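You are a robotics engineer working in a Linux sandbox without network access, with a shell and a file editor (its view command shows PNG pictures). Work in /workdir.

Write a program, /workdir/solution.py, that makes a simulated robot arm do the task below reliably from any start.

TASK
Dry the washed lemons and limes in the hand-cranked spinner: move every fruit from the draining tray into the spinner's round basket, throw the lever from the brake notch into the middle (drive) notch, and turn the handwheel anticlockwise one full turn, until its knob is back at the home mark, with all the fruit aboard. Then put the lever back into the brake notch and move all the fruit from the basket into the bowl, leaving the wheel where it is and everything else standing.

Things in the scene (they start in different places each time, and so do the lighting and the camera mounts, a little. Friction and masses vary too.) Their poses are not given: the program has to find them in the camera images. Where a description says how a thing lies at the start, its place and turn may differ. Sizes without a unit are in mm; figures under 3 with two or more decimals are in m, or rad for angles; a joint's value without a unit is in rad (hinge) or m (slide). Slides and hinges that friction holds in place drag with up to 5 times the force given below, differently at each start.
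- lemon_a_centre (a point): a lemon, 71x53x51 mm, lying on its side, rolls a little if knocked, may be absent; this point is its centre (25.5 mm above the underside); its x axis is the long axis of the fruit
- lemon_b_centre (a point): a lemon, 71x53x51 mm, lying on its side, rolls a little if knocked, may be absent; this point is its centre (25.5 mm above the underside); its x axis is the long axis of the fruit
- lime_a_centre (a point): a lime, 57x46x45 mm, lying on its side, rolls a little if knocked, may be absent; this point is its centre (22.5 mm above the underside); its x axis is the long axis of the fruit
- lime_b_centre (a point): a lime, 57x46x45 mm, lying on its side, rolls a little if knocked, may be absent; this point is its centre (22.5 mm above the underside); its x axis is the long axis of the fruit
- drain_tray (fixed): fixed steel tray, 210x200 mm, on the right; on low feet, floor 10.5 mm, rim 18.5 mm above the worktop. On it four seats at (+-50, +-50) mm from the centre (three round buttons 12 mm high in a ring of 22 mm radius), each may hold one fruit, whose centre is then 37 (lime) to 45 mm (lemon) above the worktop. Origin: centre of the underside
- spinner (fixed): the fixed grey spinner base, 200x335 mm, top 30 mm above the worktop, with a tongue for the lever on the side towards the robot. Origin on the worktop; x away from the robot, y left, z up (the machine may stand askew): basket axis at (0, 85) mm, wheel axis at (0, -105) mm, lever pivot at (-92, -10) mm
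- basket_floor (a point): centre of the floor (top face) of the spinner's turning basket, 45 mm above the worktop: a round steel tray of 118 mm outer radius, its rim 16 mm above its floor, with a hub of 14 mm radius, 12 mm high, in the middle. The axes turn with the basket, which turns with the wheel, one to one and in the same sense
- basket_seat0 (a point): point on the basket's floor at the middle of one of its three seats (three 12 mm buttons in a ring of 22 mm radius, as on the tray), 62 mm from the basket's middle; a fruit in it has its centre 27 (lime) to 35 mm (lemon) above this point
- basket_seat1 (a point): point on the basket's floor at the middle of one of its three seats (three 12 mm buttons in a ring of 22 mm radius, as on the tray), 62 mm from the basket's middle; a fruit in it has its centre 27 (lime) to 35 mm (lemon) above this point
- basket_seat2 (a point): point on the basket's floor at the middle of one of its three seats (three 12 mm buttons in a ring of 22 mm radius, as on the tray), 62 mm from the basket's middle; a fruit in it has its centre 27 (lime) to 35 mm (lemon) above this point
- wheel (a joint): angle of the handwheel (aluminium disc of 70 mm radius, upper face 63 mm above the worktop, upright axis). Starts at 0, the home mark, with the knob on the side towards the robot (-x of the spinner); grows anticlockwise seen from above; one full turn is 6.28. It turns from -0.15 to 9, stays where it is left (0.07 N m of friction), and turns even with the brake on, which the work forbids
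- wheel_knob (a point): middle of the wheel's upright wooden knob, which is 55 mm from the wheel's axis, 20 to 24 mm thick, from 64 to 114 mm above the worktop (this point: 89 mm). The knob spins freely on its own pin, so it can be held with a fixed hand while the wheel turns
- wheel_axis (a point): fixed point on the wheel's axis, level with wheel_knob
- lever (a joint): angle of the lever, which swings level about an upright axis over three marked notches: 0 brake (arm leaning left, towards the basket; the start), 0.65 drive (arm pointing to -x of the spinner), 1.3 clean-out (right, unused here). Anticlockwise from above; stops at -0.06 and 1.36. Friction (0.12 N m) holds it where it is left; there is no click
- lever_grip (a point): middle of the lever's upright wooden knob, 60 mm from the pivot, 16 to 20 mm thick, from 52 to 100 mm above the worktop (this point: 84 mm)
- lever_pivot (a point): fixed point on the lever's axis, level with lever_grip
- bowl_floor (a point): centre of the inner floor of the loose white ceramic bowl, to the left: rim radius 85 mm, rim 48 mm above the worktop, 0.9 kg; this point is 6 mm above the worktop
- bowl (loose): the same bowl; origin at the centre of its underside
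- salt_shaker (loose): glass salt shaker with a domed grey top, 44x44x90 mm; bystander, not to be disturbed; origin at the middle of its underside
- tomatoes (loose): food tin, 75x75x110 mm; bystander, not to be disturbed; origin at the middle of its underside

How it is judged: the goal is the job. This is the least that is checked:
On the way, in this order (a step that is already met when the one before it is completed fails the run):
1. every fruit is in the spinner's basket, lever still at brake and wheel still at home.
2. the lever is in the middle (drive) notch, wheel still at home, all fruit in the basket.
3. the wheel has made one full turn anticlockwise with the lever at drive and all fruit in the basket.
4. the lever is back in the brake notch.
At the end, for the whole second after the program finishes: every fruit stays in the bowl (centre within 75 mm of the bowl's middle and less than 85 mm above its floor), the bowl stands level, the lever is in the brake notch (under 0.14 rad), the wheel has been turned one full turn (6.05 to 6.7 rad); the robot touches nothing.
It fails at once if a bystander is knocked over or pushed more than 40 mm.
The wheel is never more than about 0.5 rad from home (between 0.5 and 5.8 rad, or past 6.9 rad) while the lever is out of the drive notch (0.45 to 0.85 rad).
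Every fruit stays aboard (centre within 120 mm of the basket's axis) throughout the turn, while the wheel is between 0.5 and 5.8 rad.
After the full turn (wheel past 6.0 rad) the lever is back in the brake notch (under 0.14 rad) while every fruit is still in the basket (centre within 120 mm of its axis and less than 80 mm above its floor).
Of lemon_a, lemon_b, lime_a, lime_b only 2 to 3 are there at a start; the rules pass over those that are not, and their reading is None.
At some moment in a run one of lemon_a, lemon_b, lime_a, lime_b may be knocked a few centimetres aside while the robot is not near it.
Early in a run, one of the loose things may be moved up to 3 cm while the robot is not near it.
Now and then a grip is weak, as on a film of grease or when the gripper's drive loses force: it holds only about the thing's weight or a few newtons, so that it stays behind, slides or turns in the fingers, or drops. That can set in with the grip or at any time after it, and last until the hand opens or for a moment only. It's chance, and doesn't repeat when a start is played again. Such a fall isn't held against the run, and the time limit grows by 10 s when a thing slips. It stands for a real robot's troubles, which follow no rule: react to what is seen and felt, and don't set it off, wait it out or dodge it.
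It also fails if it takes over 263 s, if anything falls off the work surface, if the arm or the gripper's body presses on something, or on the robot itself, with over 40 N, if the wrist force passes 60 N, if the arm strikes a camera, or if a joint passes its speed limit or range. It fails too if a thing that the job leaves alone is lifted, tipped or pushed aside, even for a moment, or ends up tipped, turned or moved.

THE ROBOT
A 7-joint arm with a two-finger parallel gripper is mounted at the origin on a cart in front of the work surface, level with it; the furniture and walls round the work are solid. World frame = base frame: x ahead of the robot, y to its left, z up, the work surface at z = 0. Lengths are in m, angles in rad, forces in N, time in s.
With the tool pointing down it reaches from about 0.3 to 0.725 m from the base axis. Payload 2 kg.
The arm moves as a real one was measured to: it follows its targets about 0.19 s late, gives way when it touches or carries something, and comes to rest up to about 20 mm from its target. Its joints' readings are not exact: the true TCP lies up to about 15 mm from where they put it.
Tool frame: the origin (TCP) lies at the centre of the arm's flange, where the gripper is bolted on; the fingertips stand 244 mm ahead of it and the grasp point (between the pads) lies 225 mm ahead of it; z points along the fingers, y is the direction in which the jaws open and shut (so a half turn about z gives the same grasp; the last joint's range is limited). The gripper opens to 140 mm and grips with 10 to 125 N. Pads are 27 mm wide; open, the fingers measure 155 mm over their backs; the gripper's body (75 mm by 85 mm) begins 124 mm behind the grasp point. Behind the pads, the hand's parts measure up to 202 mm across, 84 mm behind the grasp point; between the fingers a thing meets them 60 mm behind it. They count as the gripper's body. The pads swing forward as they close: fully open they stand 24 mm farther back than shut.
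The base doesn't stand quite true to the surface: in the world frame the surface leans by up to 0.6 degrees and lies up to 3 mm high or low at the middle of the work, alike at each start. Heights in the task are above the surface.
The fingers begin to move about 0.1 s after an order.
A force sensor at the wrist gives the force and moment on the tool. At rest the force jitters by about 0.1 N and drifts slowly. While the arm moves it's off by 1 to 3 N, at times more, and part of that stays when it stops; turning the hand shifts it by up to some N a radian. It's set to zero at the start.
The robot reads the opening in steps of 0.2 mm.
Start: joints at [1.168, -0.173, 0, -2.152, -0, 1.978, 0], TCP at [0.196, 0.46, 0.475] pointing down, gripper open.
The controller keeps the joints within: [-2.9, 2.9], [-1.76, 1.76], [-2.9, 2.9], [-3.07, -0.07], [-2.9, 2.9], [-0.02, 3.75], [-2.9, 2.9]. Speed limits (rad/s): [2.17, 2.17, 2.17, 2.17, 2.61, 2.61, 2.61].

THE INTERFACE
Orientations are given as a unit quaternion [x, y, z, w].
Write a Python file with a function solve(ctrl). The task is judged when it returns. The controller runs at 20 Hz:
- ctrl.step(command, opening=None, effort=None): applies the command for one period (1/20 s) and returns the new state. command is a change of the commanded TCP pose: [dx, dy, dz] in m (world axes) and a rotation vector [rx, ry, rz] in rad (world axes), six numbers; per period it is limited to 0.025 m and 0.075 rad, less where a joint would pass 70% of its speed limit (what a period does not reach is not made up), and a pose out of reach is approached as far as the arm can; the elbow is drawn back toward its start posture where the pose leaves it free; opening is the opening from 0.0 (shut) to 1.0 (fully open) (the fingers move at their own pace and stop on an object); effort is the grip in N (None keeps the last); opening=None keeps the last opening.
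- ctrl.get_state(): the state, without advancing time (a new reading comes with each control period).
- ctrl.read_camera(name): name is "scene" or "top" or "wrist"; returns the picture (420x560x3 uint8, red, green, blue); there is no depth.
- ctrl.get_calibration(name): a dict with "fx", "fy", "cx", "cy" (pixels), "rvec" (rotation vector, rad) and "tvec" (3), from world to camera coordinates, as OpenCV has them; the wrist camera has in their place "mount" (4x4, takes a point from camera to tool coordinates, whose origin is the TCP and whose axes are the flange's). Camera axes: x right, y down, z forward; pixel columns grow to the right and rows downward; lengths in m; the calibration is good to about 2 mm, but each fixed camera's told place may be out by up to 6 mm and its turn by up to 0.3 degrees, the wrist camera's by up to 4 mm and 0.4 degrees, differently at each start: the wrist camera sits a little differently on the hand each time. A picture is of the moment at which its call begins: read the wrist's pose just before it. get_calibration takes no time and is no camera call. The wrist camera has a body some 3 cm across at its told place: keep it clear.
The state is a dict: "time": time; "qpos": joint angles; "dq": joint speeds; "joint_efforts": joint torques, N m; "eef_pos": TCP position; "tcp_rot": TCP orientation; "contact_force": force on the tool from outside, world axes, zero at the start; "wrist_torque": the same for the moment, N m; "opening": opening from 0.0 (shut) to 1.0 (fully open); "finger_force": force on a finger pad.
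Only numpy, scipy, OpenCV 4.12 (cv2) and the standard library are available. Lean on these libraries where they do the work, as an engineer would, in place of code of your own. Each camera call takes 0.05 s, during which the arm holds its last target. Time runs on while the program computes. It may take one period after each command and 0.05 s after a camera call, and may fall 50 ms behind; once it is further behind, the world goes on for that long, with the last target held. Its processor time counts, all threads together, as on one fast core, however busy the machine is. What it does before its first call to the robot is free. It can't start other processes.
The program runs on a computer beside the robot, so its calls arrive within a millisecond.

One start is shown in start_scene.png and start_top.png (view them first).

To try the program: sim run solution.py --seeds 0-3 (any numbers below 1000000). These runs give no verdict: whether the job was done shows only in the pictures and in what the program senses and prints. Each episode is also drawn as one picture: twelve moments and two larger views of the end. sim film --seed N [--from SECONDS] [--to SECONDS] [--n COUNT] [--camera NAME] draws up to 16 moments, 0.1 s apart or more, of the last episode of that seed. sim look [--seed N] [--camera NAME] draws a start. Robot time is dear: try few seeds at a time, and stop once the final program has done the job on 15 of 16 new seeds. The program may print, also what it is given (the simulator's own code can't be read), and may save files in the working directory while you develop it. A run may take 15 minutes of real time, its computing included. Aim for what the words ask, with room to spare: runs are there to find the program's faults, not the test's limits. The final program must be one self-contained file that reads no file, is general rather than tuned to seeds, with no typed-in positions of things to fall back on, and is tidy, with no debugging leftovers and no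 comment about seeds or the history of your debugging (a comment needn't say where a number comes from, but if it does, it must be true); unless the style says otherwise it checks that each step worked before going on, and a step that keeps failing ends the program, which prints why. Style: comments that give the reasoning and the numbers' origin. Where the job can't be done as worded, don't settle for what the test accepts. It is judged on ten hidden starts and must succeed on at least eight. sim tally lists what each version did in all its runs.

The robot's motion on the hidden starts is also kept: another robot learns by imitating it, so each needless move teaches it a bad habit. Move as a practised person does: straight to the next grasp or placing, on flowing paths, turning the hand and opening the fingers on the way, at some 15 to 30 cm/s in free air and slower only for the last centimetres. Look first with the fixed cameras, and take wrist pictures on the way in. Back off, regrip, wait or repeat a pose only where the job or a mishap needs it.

```bash
cd /workdir; ls -la; sim --help; nproc; python3 -c "import cv2,scipy,numpy;print(cv2.__version__,scipy.__version__,numpy.__version__)"
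```

View /workdir/start_scene.png

View /workdir/start_top.png

```text
total 684
drwxr-xr-x  3 agent agent   4096 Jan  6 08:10 .
drwxr-xr-x 23 root  root    4096 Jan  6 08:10 ..
drwxr-xr-x  2 agent agent   4096 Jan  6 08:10 pics
-rw-r--r--  1 agent agent 308664 Jan  1  1970 start_scene.png
-rw-r--r--  1 agent agent 376376 Jan  1  1970 start_top.png
usage: sim [-h] {run,look,film,tally} ...

positional arguments:
  {run,look,film,tally}

options:
  -h, --help            show this help message and exit
4
4.12.0 1.16.1 2.3.5
```

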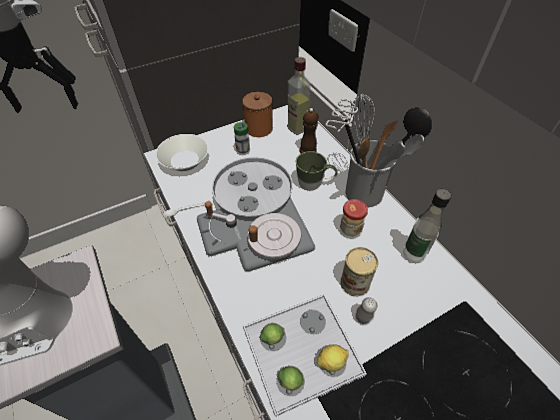

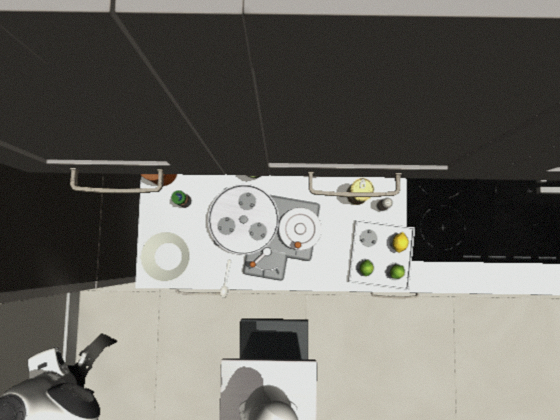

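```bash
cd /workdir; for c in run look film tally; do sim $c --help; done; ls pics; sim tally
```

```text
usage: sim run [-h] [--seeds SEEDS] [--film] program

positional arguments:
  program

options:
  -h, --help     show this help message and exit
  --seeds SEEDS
  --film
usage: sim look [-h] [--seed SEED] [--camera CAMERA]

options:
  -h, --help       show this help message and exit
  --seed SEED
  --camera CAMERA
usage: sim film [-h] [--seed SEED] [--from START] [--to STOP] [--n N]
                [--camera CAMERA]

options:
  -h, --help       show this help message and exit
  --seed SEED
  --from START
  --to STOP
  --n N
  --camera CAMERA
usage: sim tally [-h] [program]

positional arguments:
  program

options:
  -h, --help  show this help message and exit
no runs yet
```

```bash
cd /workdir; for s in 0 1; do for c in scene top wrist; do sim look --seed $s --camera $c; done; done; ls pics
mkdir -p data dev
cat > dev/grab.py <<'E'
import pickle, time, numpy as np, os
def solve(ctrl):
    d={'state':ctrl.get_state()}
    for n in ('scene','top','wrist'):
        d[n]=ctrl.read_camera(n); d['cal_'+n]=ctrl.get_calibration(n)
        print(n,d['cal_'+n])
    print(d['state'])
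    k=len([f for f in os.listdir('/workdir/data') if f.startswith('start')])
    pickle.dump(d,open('/workdir/data/start_%d.pkl'%k,'wb'))
E
time sim run dev/grab.py --seeds 0; ls data pics
```

```text
picture: /workdir/pics/look_1.png
picture: /workdir/pics/look_2.png
picture: /workdir/pics/look_3.png
picture: /workdir/pics/look_4.png
picture: /workdir/pics/look_5.png
picture: /workdir/pics/look_6.png
look_1.png
look_2.png
look_3.png
look_4.png
look_5.png
look_6.png
seed 0: ran (1.45 s)
  peaks (forces smoothed over 0.04 s; joint_speed as a share of its limit): {'wrist_N': 0.03, 'joint_speed': 0.0}
  printed:
    scene {'fx': 375.4119568381259, 'fy': 375.4119568381259, 'cx': 279.3056860774324, 'cy': 208.8003523146064, 'rvec': array([ 2.39299059, -0.57399717,  0.18004657]), 'tvec': array([-0.56298343,  0.22565987,  0.93111225])}
    top {'fx': 431.5460435884192, 'fy': 431.5460435884192, 'cx': 281.96223801329654, 'cy': 212.77576059042852, 'rvec': array([ 2.17943643, -2.17260972,  0.11612179]), 'tvec': array([-0.0332791 ,  0.63434422,  1.40662316])}
    wrist {'fx': 290.5258557814479, 'fy': 290.5258557814479, 'cx': 274.4105867611829, 'cy': 207.87225744628557, 'mount': array([[ 1.30185888e-03,  9.75698913e-01,  2.19111697e-01,
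            -7.27179302e-02],
           [-9.99999125e-01,  1.21850742e-03,  5.15542455e-04,
            -1.36481752e-02],
           [ 2.36024986e-04, -2.19112176e-01,  9.75699646e-01,
             1.97418400e-02],
           [ 0.00000000e+00,  0.00000000e+00,  0.00000000e+00,
             1.00000000e+00]])}
    {'time': 0.0, 'qpos': array([ 1.16799230e+00, -1.70539203e-01,  1.47904802e-05, -2.15256910e+00,
           -1.94643303e-07,  1.97839843e+00,  1.44238887e-05]), 'dq': array([-3.63106305e-03, -1.89162227e-03, -3.09593520e-03, -9.65860670e-05,
            1.82512217e-03,  5.17323297e-03,  4.12050807e-04]), 'joint_efforts': array([  0.03708859, -26.04101638,  -0.11323779,  24.23831831,
             0.65261099,   2.6490871 ,  -0.02740536]), 'eef_pos': array([0.19609015, 0.46021434, 0.47325398]), 'tcp_rot': array([ 0.83426455,  0.55136137, -0.00151405,  0.00100227]), 'contact_force': array([0., 0., 0.]), 'wrist_torque': array([-0.00152784, -0.00098826, -0.00229811]), 'finger_force': 0.0, 'opening': 0.9999428571428571}
1 run
data:
start_0.pkl

pics:
look_1.png
look_2.png
look_3.png
look_4.png
look_5.png
look_6.png

real	0m6.265s
user	0m0.050s
sys	0m0.011s
```

```bash
cd /workdir; sim run dev/grab.py --seeds 1-15 | grep -v "^   " | tail -5; cat > dev/mont.py <<'E'
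import pickle,cv2,numpy as np,sys
for cam in ('scene','top'):
  for g in range(4):
    ims=[pickle.load(open(f'data/start_{k}.pkl','rb'))[cam][:,:,::-1] for k in range(g*4,g*4+4)]
    m=np.vstack([np.hstack(ims[:2]),np.hstack(ims[2:])])
    cv2.imwrite(f'pics/m_{cam}{g}.png',cv2.resize(m,None,fx=1.6,fy=1.6,interpolation=cv2.INTER_CUBIC))
E
python3 dev/mont.py; ls data
```

View /workdir/pics/m_scene0.png

View /workdir/pics/m_top0.png

View /workdir/pics/look_3.png

```text
  printed:
seed 15: ran (1.45 s)
  peaks (forces smoothed over 0.04 s; joint_speed as a share of its limit): {'wrist_N': 0.03, 'joint_speed': 0.0}
  printed:
15 run
start_0.pkl
start_1.pkl
start_10.pkl
start_11.pkl
start_12.pkl
start_13.pkl
start_14.pkl
start_15.pkl
start_2.pkl
start_3.pkl
start_4.pkl
start_5.pkl
start_6.pkl
start_7.pkl
start_8.pkl
start_9.pkl
```

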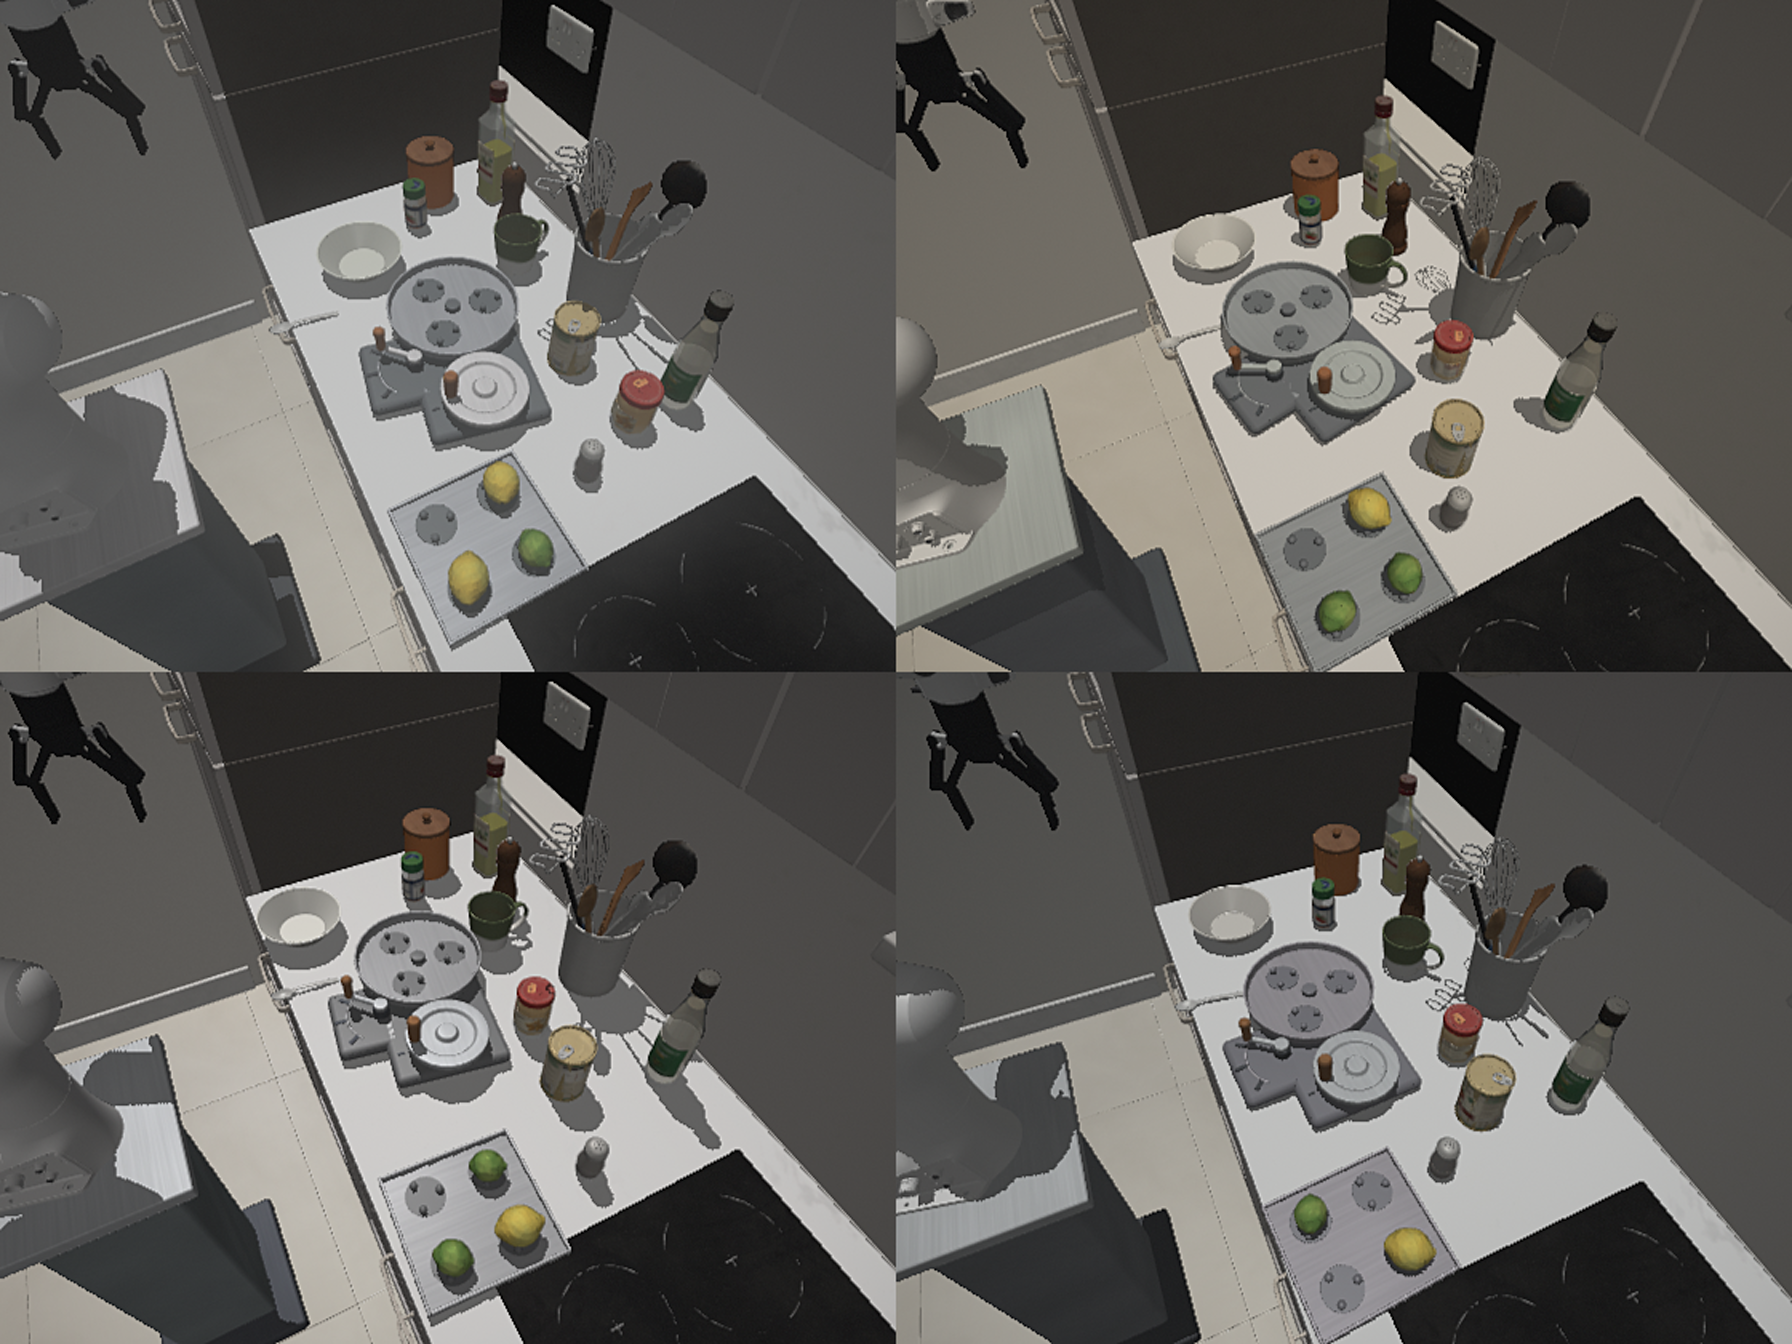

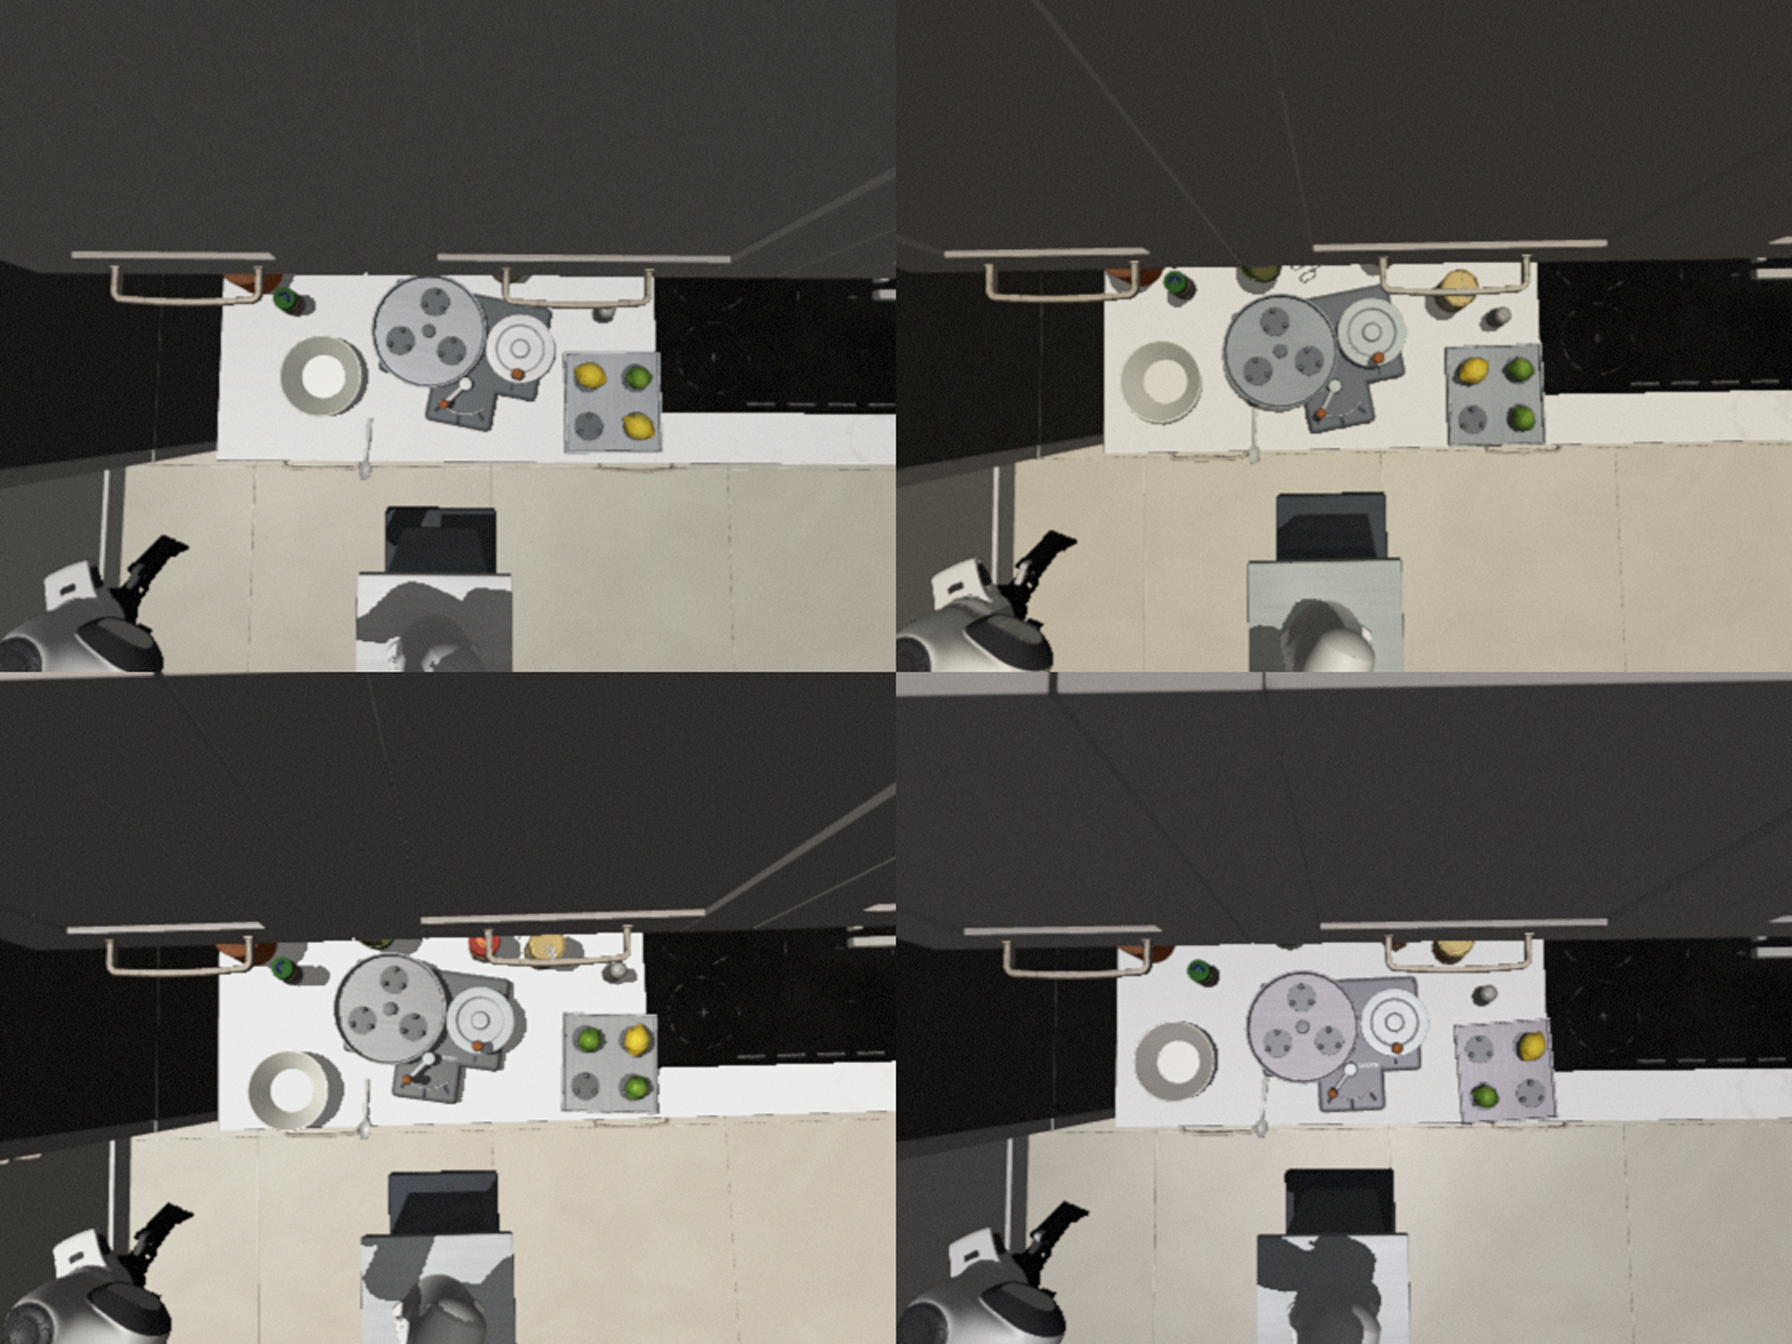

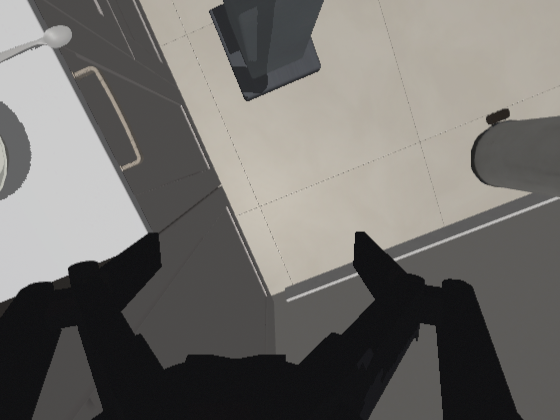

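```bash
cd /workdir; cat > dev/rect.py <<'E'
import pickle,cv2,numpy as np,sys
def rect(im,cal,z,x0=.30,x1=.85,y0=-.55,y1=.55,res=.0015):
    X,Y=np.meshgrid(np.arange(x1,x0,-res),np.arange(y1,y0,-res),indexing='ij')
    R=cv2.Rodrigues(cal['rvec'])[0]
    P=np.stack([X,Y,np.full_like(X,z)],-1)@R.T+cal['tvec']
    u=cal['fx']*P[...,0]/P[...,2]+cal['cx'];v=cal['fy']*P[...,1]/P[...,2]+cal['cy']
    o=cv2.remap(im,u.astype('f4'),v.astype('f4'),cv2.INTER_CUBIC)[:,:,::-1].copy()
    for x in np.arange(.3,.86,.1): cv2.line(o,(0,int((x1-x)/res)),(12,int((x1-x)/res)),(0,0,255))
    for y in np.arange(-.5,.51,.1): cv2.line(o,(int((y1-y)/res),0),(int((y1-y)/res),12),(0,0,255))
    return o
if __name__=='__main__':
  for g in range(4):
    rows=[]
    for k in range(g*4,g*4+4):
        d=pickle.load(open(f'data/start_{k}.pkl','rb'))
        rows.append(np.hstack([rect(d[c],d['cal_'+c],.045) for c in('top','scene')]))
        print(k,[(-cv2.Rodrigues(d['cal_'+c]['rvec'])[0].T@d['cal_'+c]['tvec']).round(3) for c in('top','scene')],d['cal_wrist']['mount'][:3,3].round(4),d['cal_wrist']['mount'][:3,2].round(3),round(d['cal_wrist']['fx']))
    cv2.imwrite(f'pics/r{g}.png',np.vstack(rows))
E
python3 dev/rect.py
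```

View /workdir/pics/r1.png

View /workdir/pics/r2.png

View /workdir/pics/r3.png

```text
0 [array([ 0.495, -0.018,  1.462]), array([ 0.331, -0.633,  0.851])] [-0.0727 -0.0136  0.0197] [0.219 0.001 0.976] 291
1 [array([ 0.495, -0.029,  1.457]), array([ 0.347, -0.614,  0.854])] [-0.0727 -0.0136  0.0197] [0.219 0.001 0.976] 291
2 [array([ 0.481, -0.036,  1.486]), array([ 0.327, -0.633,  0.86 ])] [-0.0727 -0.0137  0.0197] [0.219 0.001 0.976] 291
3 [array([ 0.496, -0.036,  1.481]), array([ 0.336, -0.621,  0.864])] [-0.0727 -0.0136  0.0197] [0.219 0.001 0.976] 291
4 [array([ 0.497, -0.03 ,  1.454]), array([ 0.343, -0.611,  0.875])] [-0.0727 -0.0136  0.0197] [0.219 0.001 0.976] 291
5 [array([ 0.471, -0.03 ,  1.484]), array([ 0.338, -0.605,  0.852])] [-0.0727 -0.0137  0.0197] [0.219 0.001 0.976] 291
6 [array([ 0.479, -0.049,  1.485]), array([ 0.349, -0.605,  0.876])] [-0.0727 -0.0136  0.0197] [0.219 0.001 0.976] 291
7 [array([ 0.496, -0.02 ,  1.454]), array([ 0.317, -0.626,  0.848])] [-0.0727 -0.0136  0.0197] [0.219 0.001 0.976] 291
8 [array([ 0.47 , -0.024,  1.476]), array([ 0.316, -0.613,  0.871])] [-0.0727 -0.0137  0.0197] [0.219 0.001 0.976] 291
9 [array([ 0.469, -0.035,  1.481]), array([ 0.328, -0.601,  0.852])] [-0.0727 -0.0137  0.0197] [0.219 0.001 0.976] 291
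10 [array([ 0.484, -0.034,  1.488]), array([ 0.318, -0.612,  0.85 ])] [-0.0727 -0.0136  0.0197] [0.219 0.001 0.976] 291
11 [array([ 0.472, -0.032,  1.455]), array([ 0.319, -0.609,  0.872])] [-0.0727 -0.0137  0.0197] [0.219 0.001 0.976] 291
12 [array([ 0.476, -0.038,  1.487]), array([ 0.347, -0.618,  0.867])] [-0.0727 -0.0136  0.0197] [0.219 0.001 0.976] 291
13 [array([ 0.495, -0.044,  1.464]), array([ 0.336, -0.615,  0.853])] [-0.0727 -0.0137  0.0197] [0.219 0.001 0.976] 291
14 [array([ 0.471, -0.035,  1.455]), array([ 0.337, -0.617,  0.85 ])] [-0.0727 -0.0136  0.0197] [0.219 0.001 0.976] 291
15 [array([ 0.475, -0.046,  1.455]), array([ 0.313, -0.62 ,  0.848])] [-0.0727 -0.0136  0.0197] [0.219 0.001 0.976] 291
```

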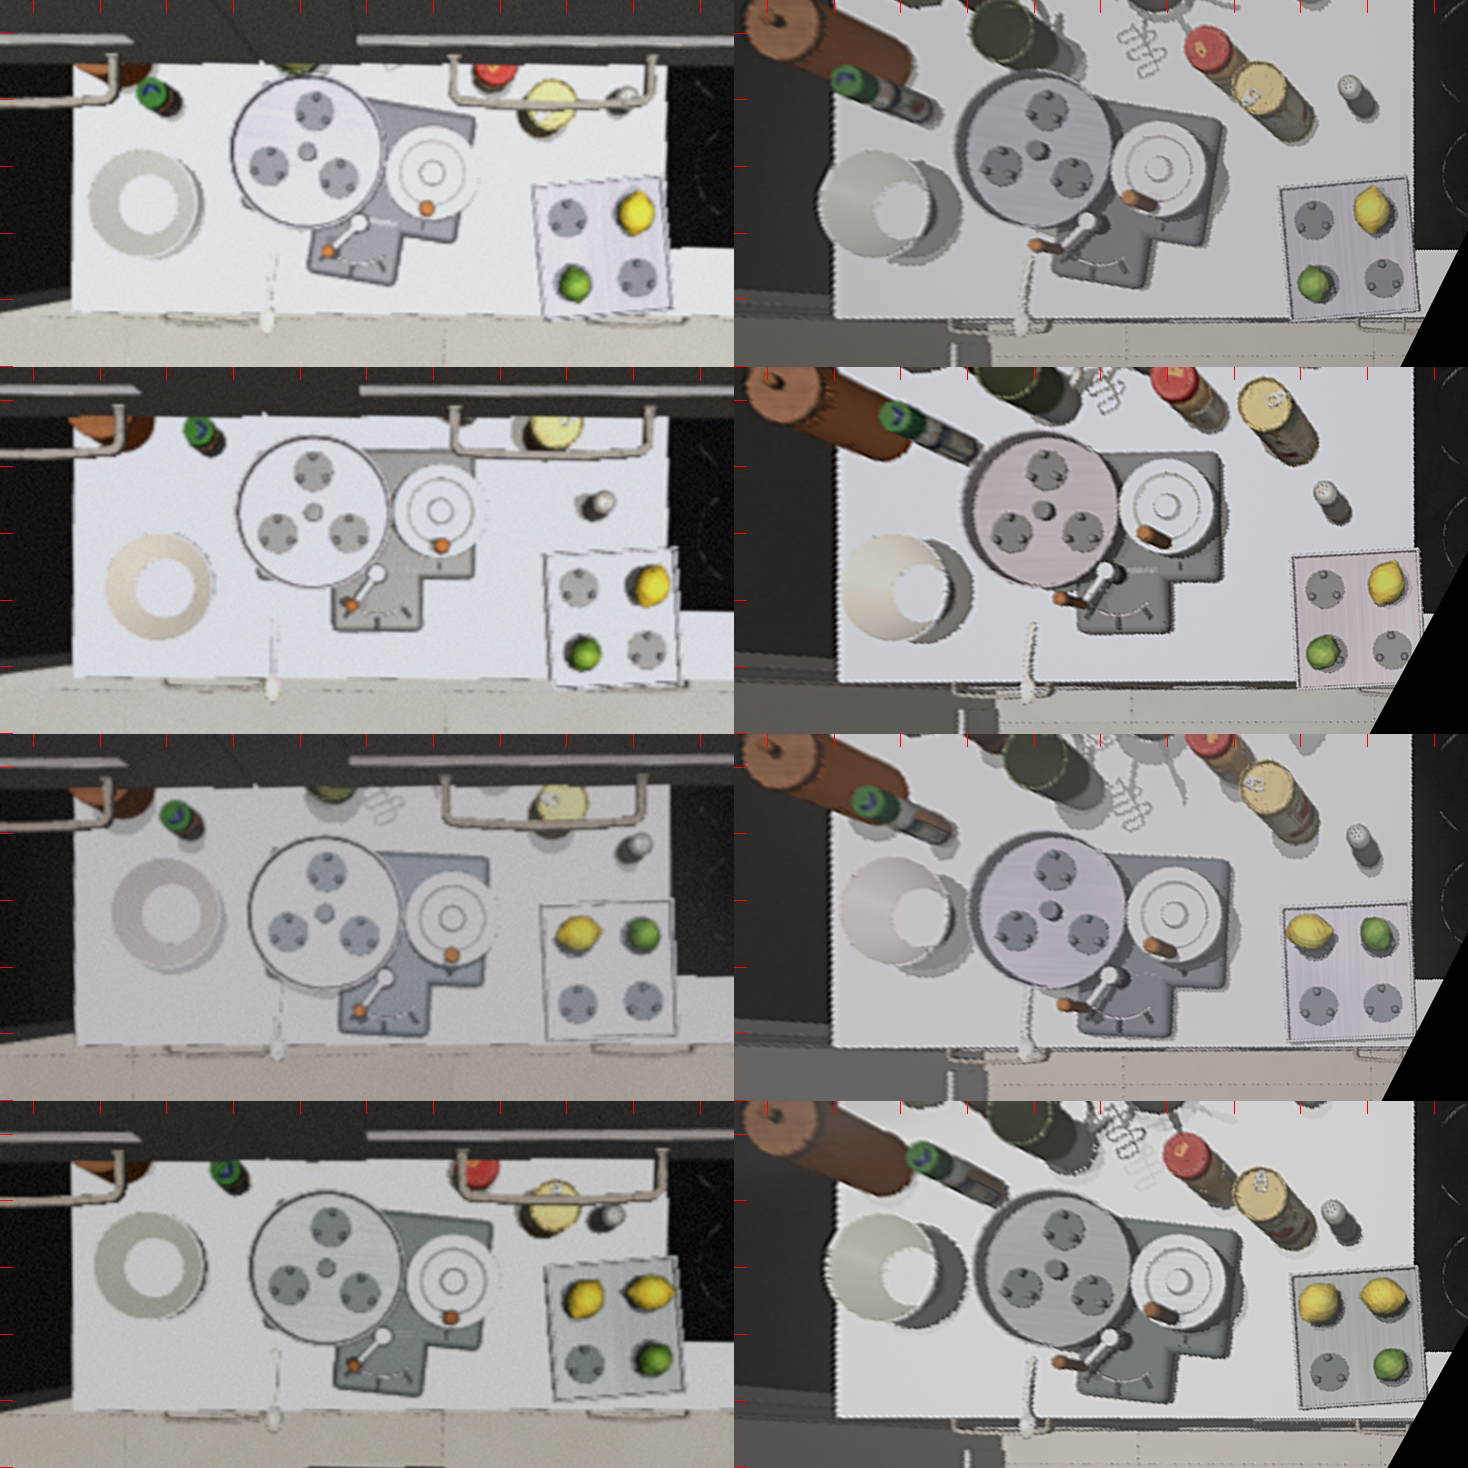

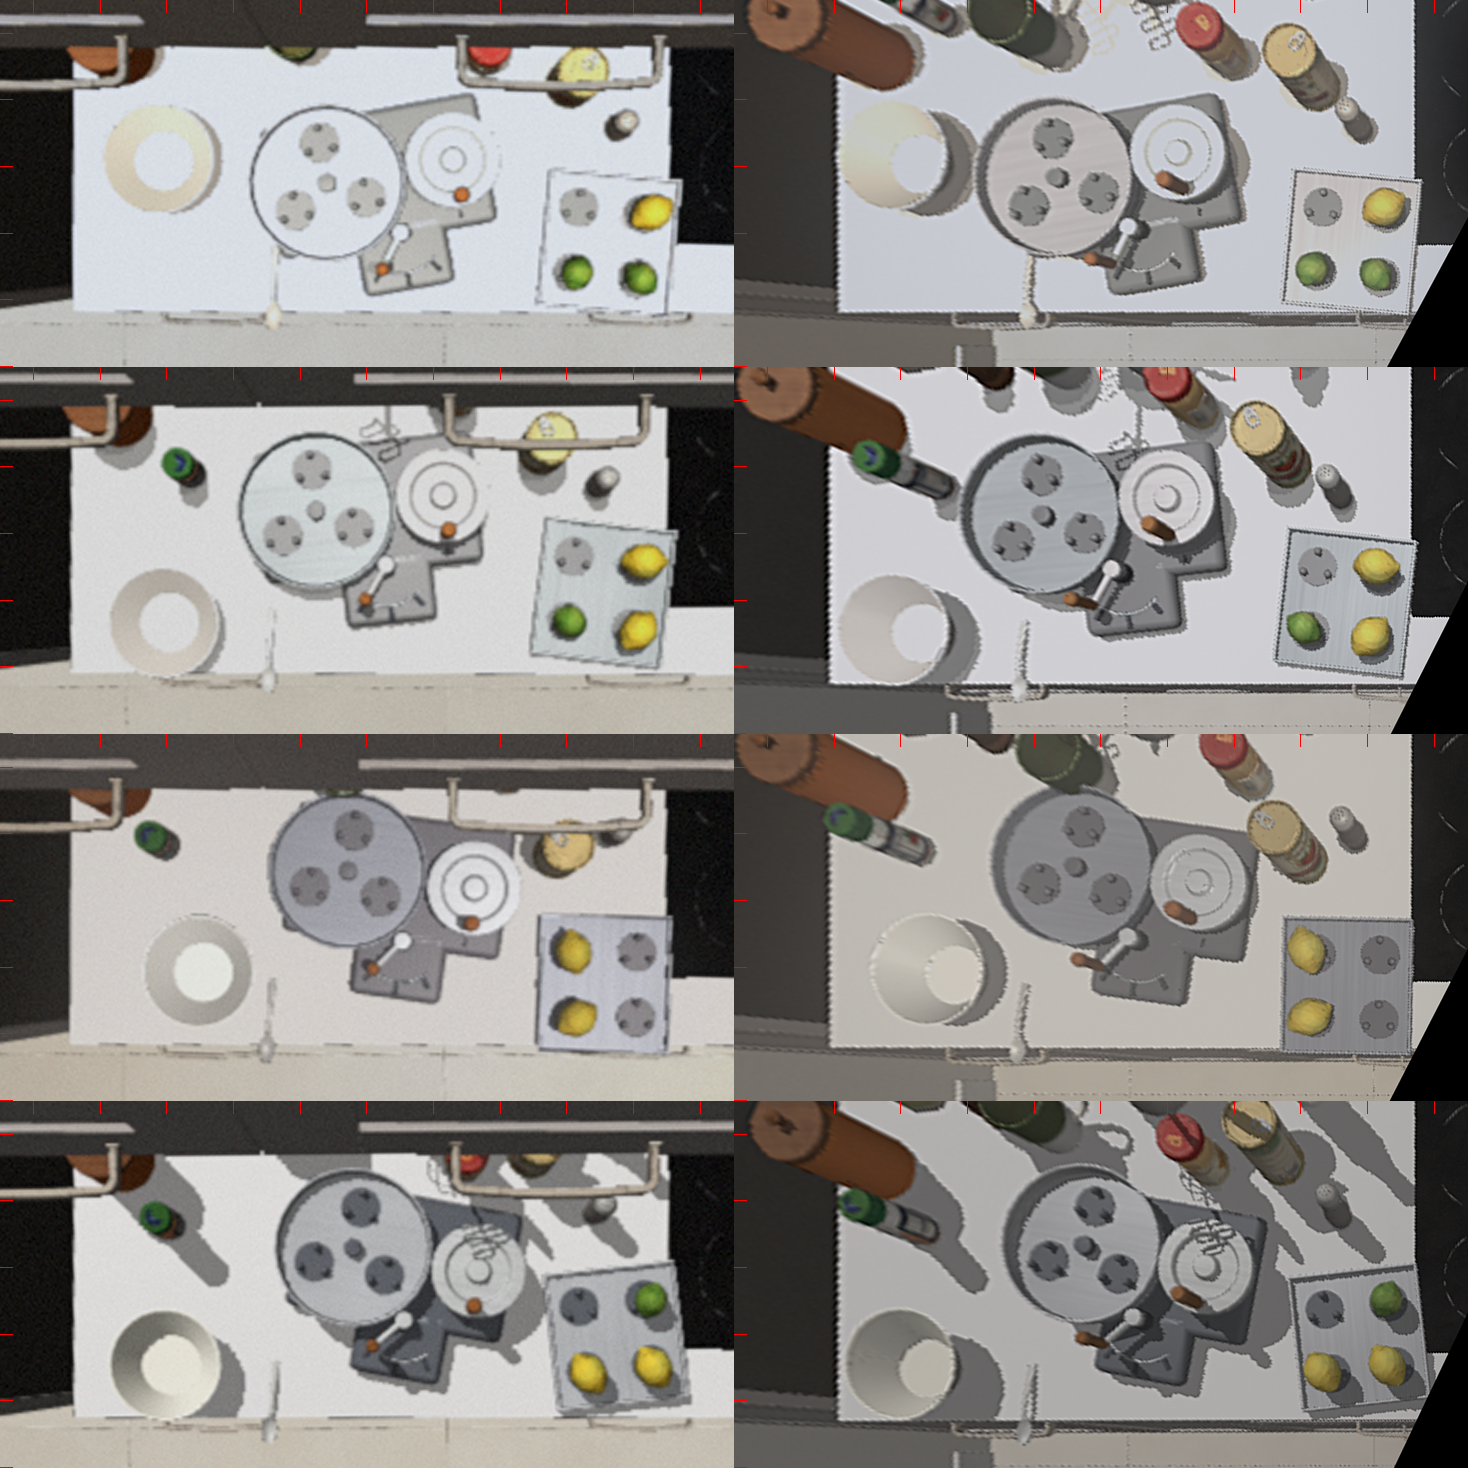

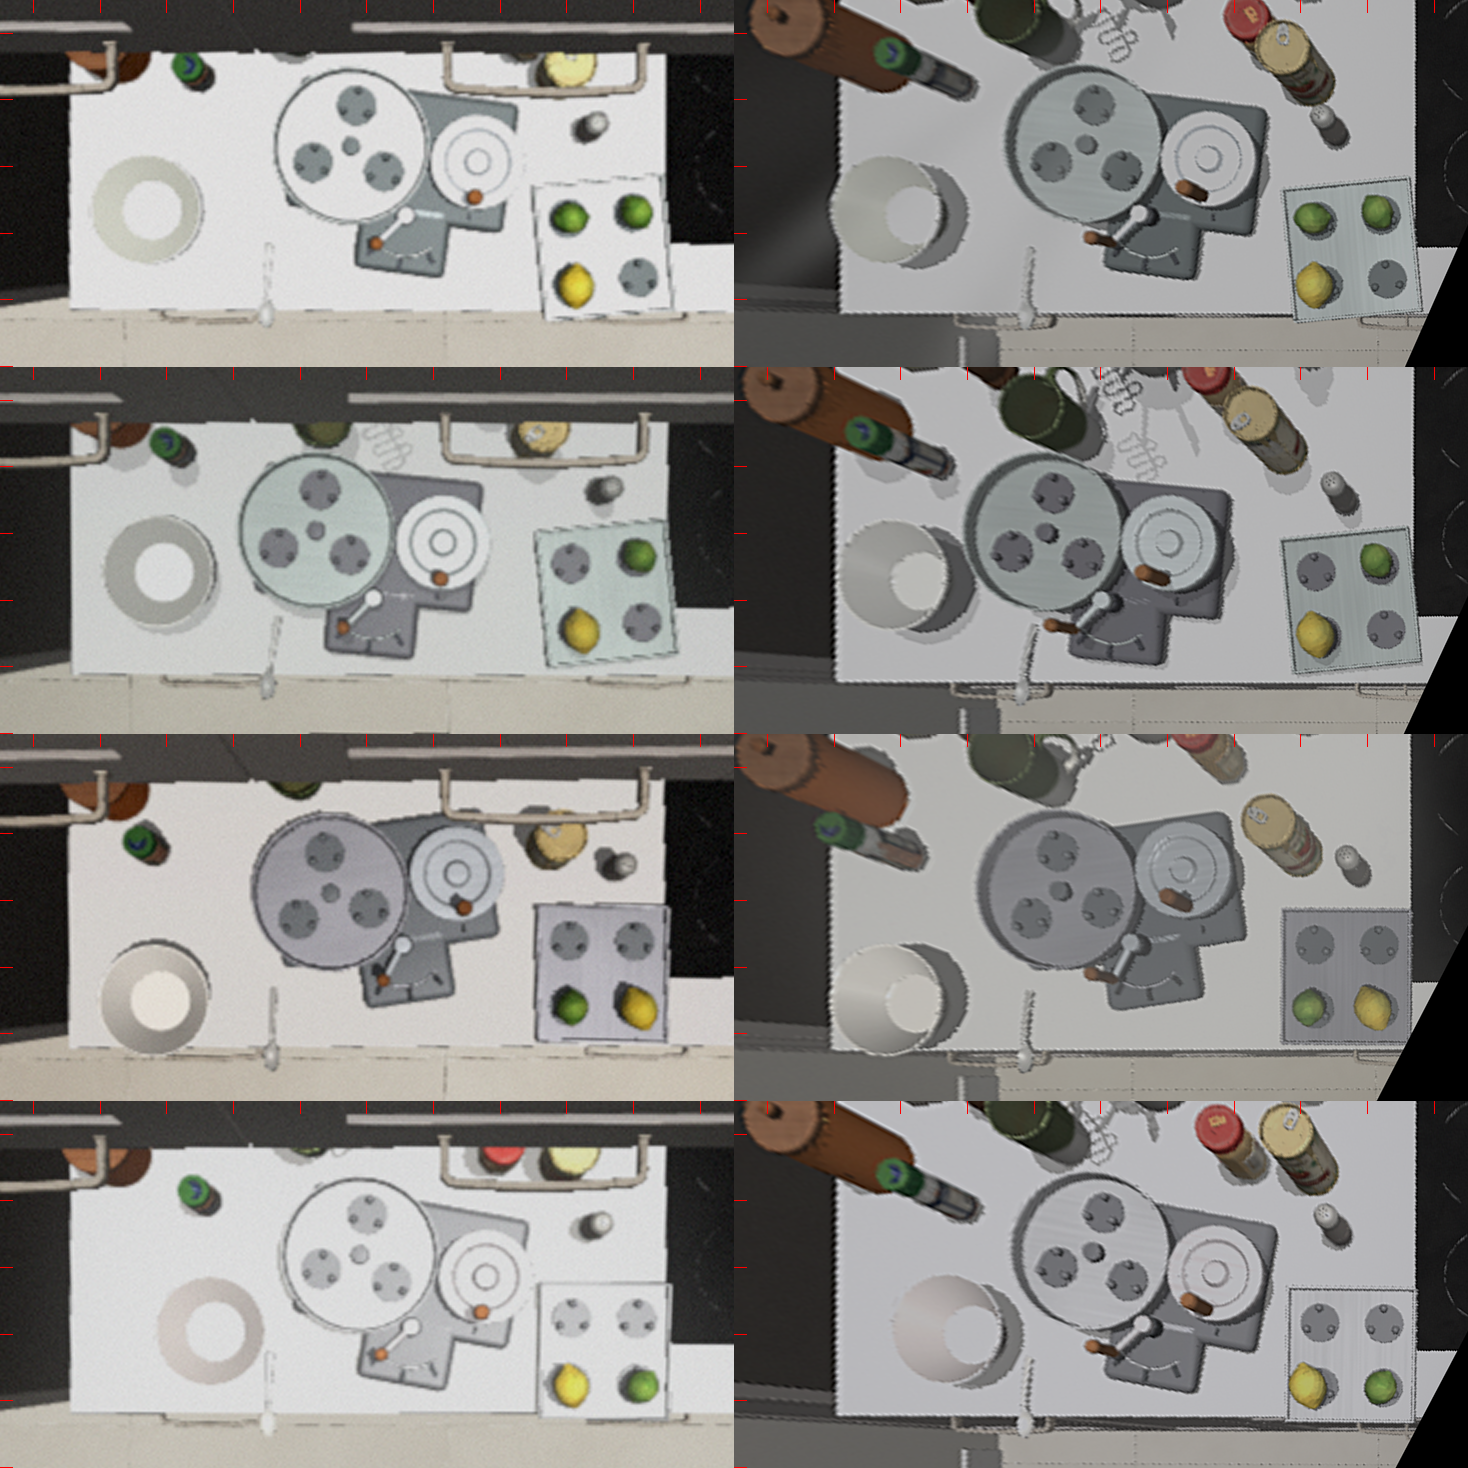

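```bash
cd /workdir; cat > dev/probe.py <<'E'
import pickle, numpy as np, os
from scipy.spatial.transform import Rotation as Ro
def solve(ctrl):
    log=[];pics=[]
    s=ctrl.get_state(); p=s['eef_pos'].copy(); R=Ro.from_quat(s['tcp_rot'])
    op=[1.0]
    def snap(c='wrist',tag=''):
        st=ctrl.get_state(); pics.append((c,tag,st,ctrl.read_camera(c)))
    def go(q,yaw,T,hold=20,every=0):
        nonlocal p,R
        Rg=Ro.from_euler('z',yaw)*Ro.from_euler('x',np.pi); rv=(Rg*R.inv()).as_rotvec(); d=np.array(q)-p
        n=int(T*20);u=np.linspace(0,1,n+1);u=u**3*(10-15*u+6*u*u)
        for i,du in enumerate(list(np.diff(u))+[0]*hold):
            st=ctrl.step(np.r_[d*du,rv*du],op[0]); p=p+d*du; R=Ro.from_rotvec(rv*du)*R
            log.append((p.copy(),R.as_quat(),op[0],st))
            if every and i%every==0 and i<n: snap()
    for c in('top','scene','wrist'):snap(c)
    go([.48,.1,.45],0,2.5,every=10);snap(tag='a')
    go([.5,-.36,.42],-.3,2.5,every=10);snap(tag='b');snap('scene');snap('top')
    go([.5,-.36,.35],-.3,1);snap(tag='c')
    for o in(.8,.6,.4,.2,0,.55):
        op[0]=o;go(p,-.3,.1,hold=20);snap(tag='o');snap('scene','o')
    go([.5,-.36,.36],-.3,.3);go([.5,-.36,.35],-.3,.3)
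    go([.51,-.36,.35],-.3,.3);go([.5,-.36,.35],-.3,.3)
    go([.5,-.35,.35],-.3,.3);go([.5,-.36,.35],-.3,.3)
    go([.5,-.36,.38],1,1.5);snap(tag='d')
    go([.6,.05,.40],0,2.5,every=10);snap(tag='e');snap('scene');snap('top')
    go([.68,.05,.39],0,1);snap(tag='f');snap('scene')
    go([.56,-.1,.39],0,1.2);snap(tag='g');snap('scene')
    go([.46,0,.39],.5,1.2);snap(tag='h');snap('scene')
    go([.52,.33,.37],.5,2,every=10);snap(tag='i');snap('scene');snap('top')
    k=len([f for f in os.listdir('/workdir/data') if f.startswith('probe')])
    pickle.dump((log,pics,{c:ctrl.get_calibration(c) for c in('top','scene','wrist')}),open('/workdir/data/probe_%d.pkl'%k,'wb'))
E
time sim run dev/probe.py --seeds 0; python3 -c "import matplotlib; print('mpl')"
cat > dev/f.py <<'E'
import pickle,cv2,numpy as np
ims=[pickle.load(open(f'data/start_{k}.pkl','rb'))['wrist'][200:320,:,::-1] for k in range(12)]
m=np.hstack([np.vstack(ims[:6]),np.vstack(ims[6:])])
cv2.imwrite('pics/f.png',cv2.resize(((m/255.)**.6*255).astype('u1'),None,fx=1.6,fy=1.6))
E
python3 dev/f.py
```

View /workdir/pics/f.png

```text
seed 0: ran (42.75 s, 0.05 s of it while the program computed)
  peaks (forces smoothed over 0.04 s; joint_speed as a share of its limit): {'wrist_N': 1.87, 'joint_speed': 0.56}
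seed 0 drawn, picture: /workdir/pics/film_17_0.png
1 run

real	1m39.423s
user	0m0.042s
sys	0m0.018s
Traceback (most recent call last):
  File "<string>", line 1, in <module>
    import matplotlib; print('mpl')
    ^^^^^^^^^^^^^^^^^
ModuleNotFoundError: No module named 'matplotlib'
```

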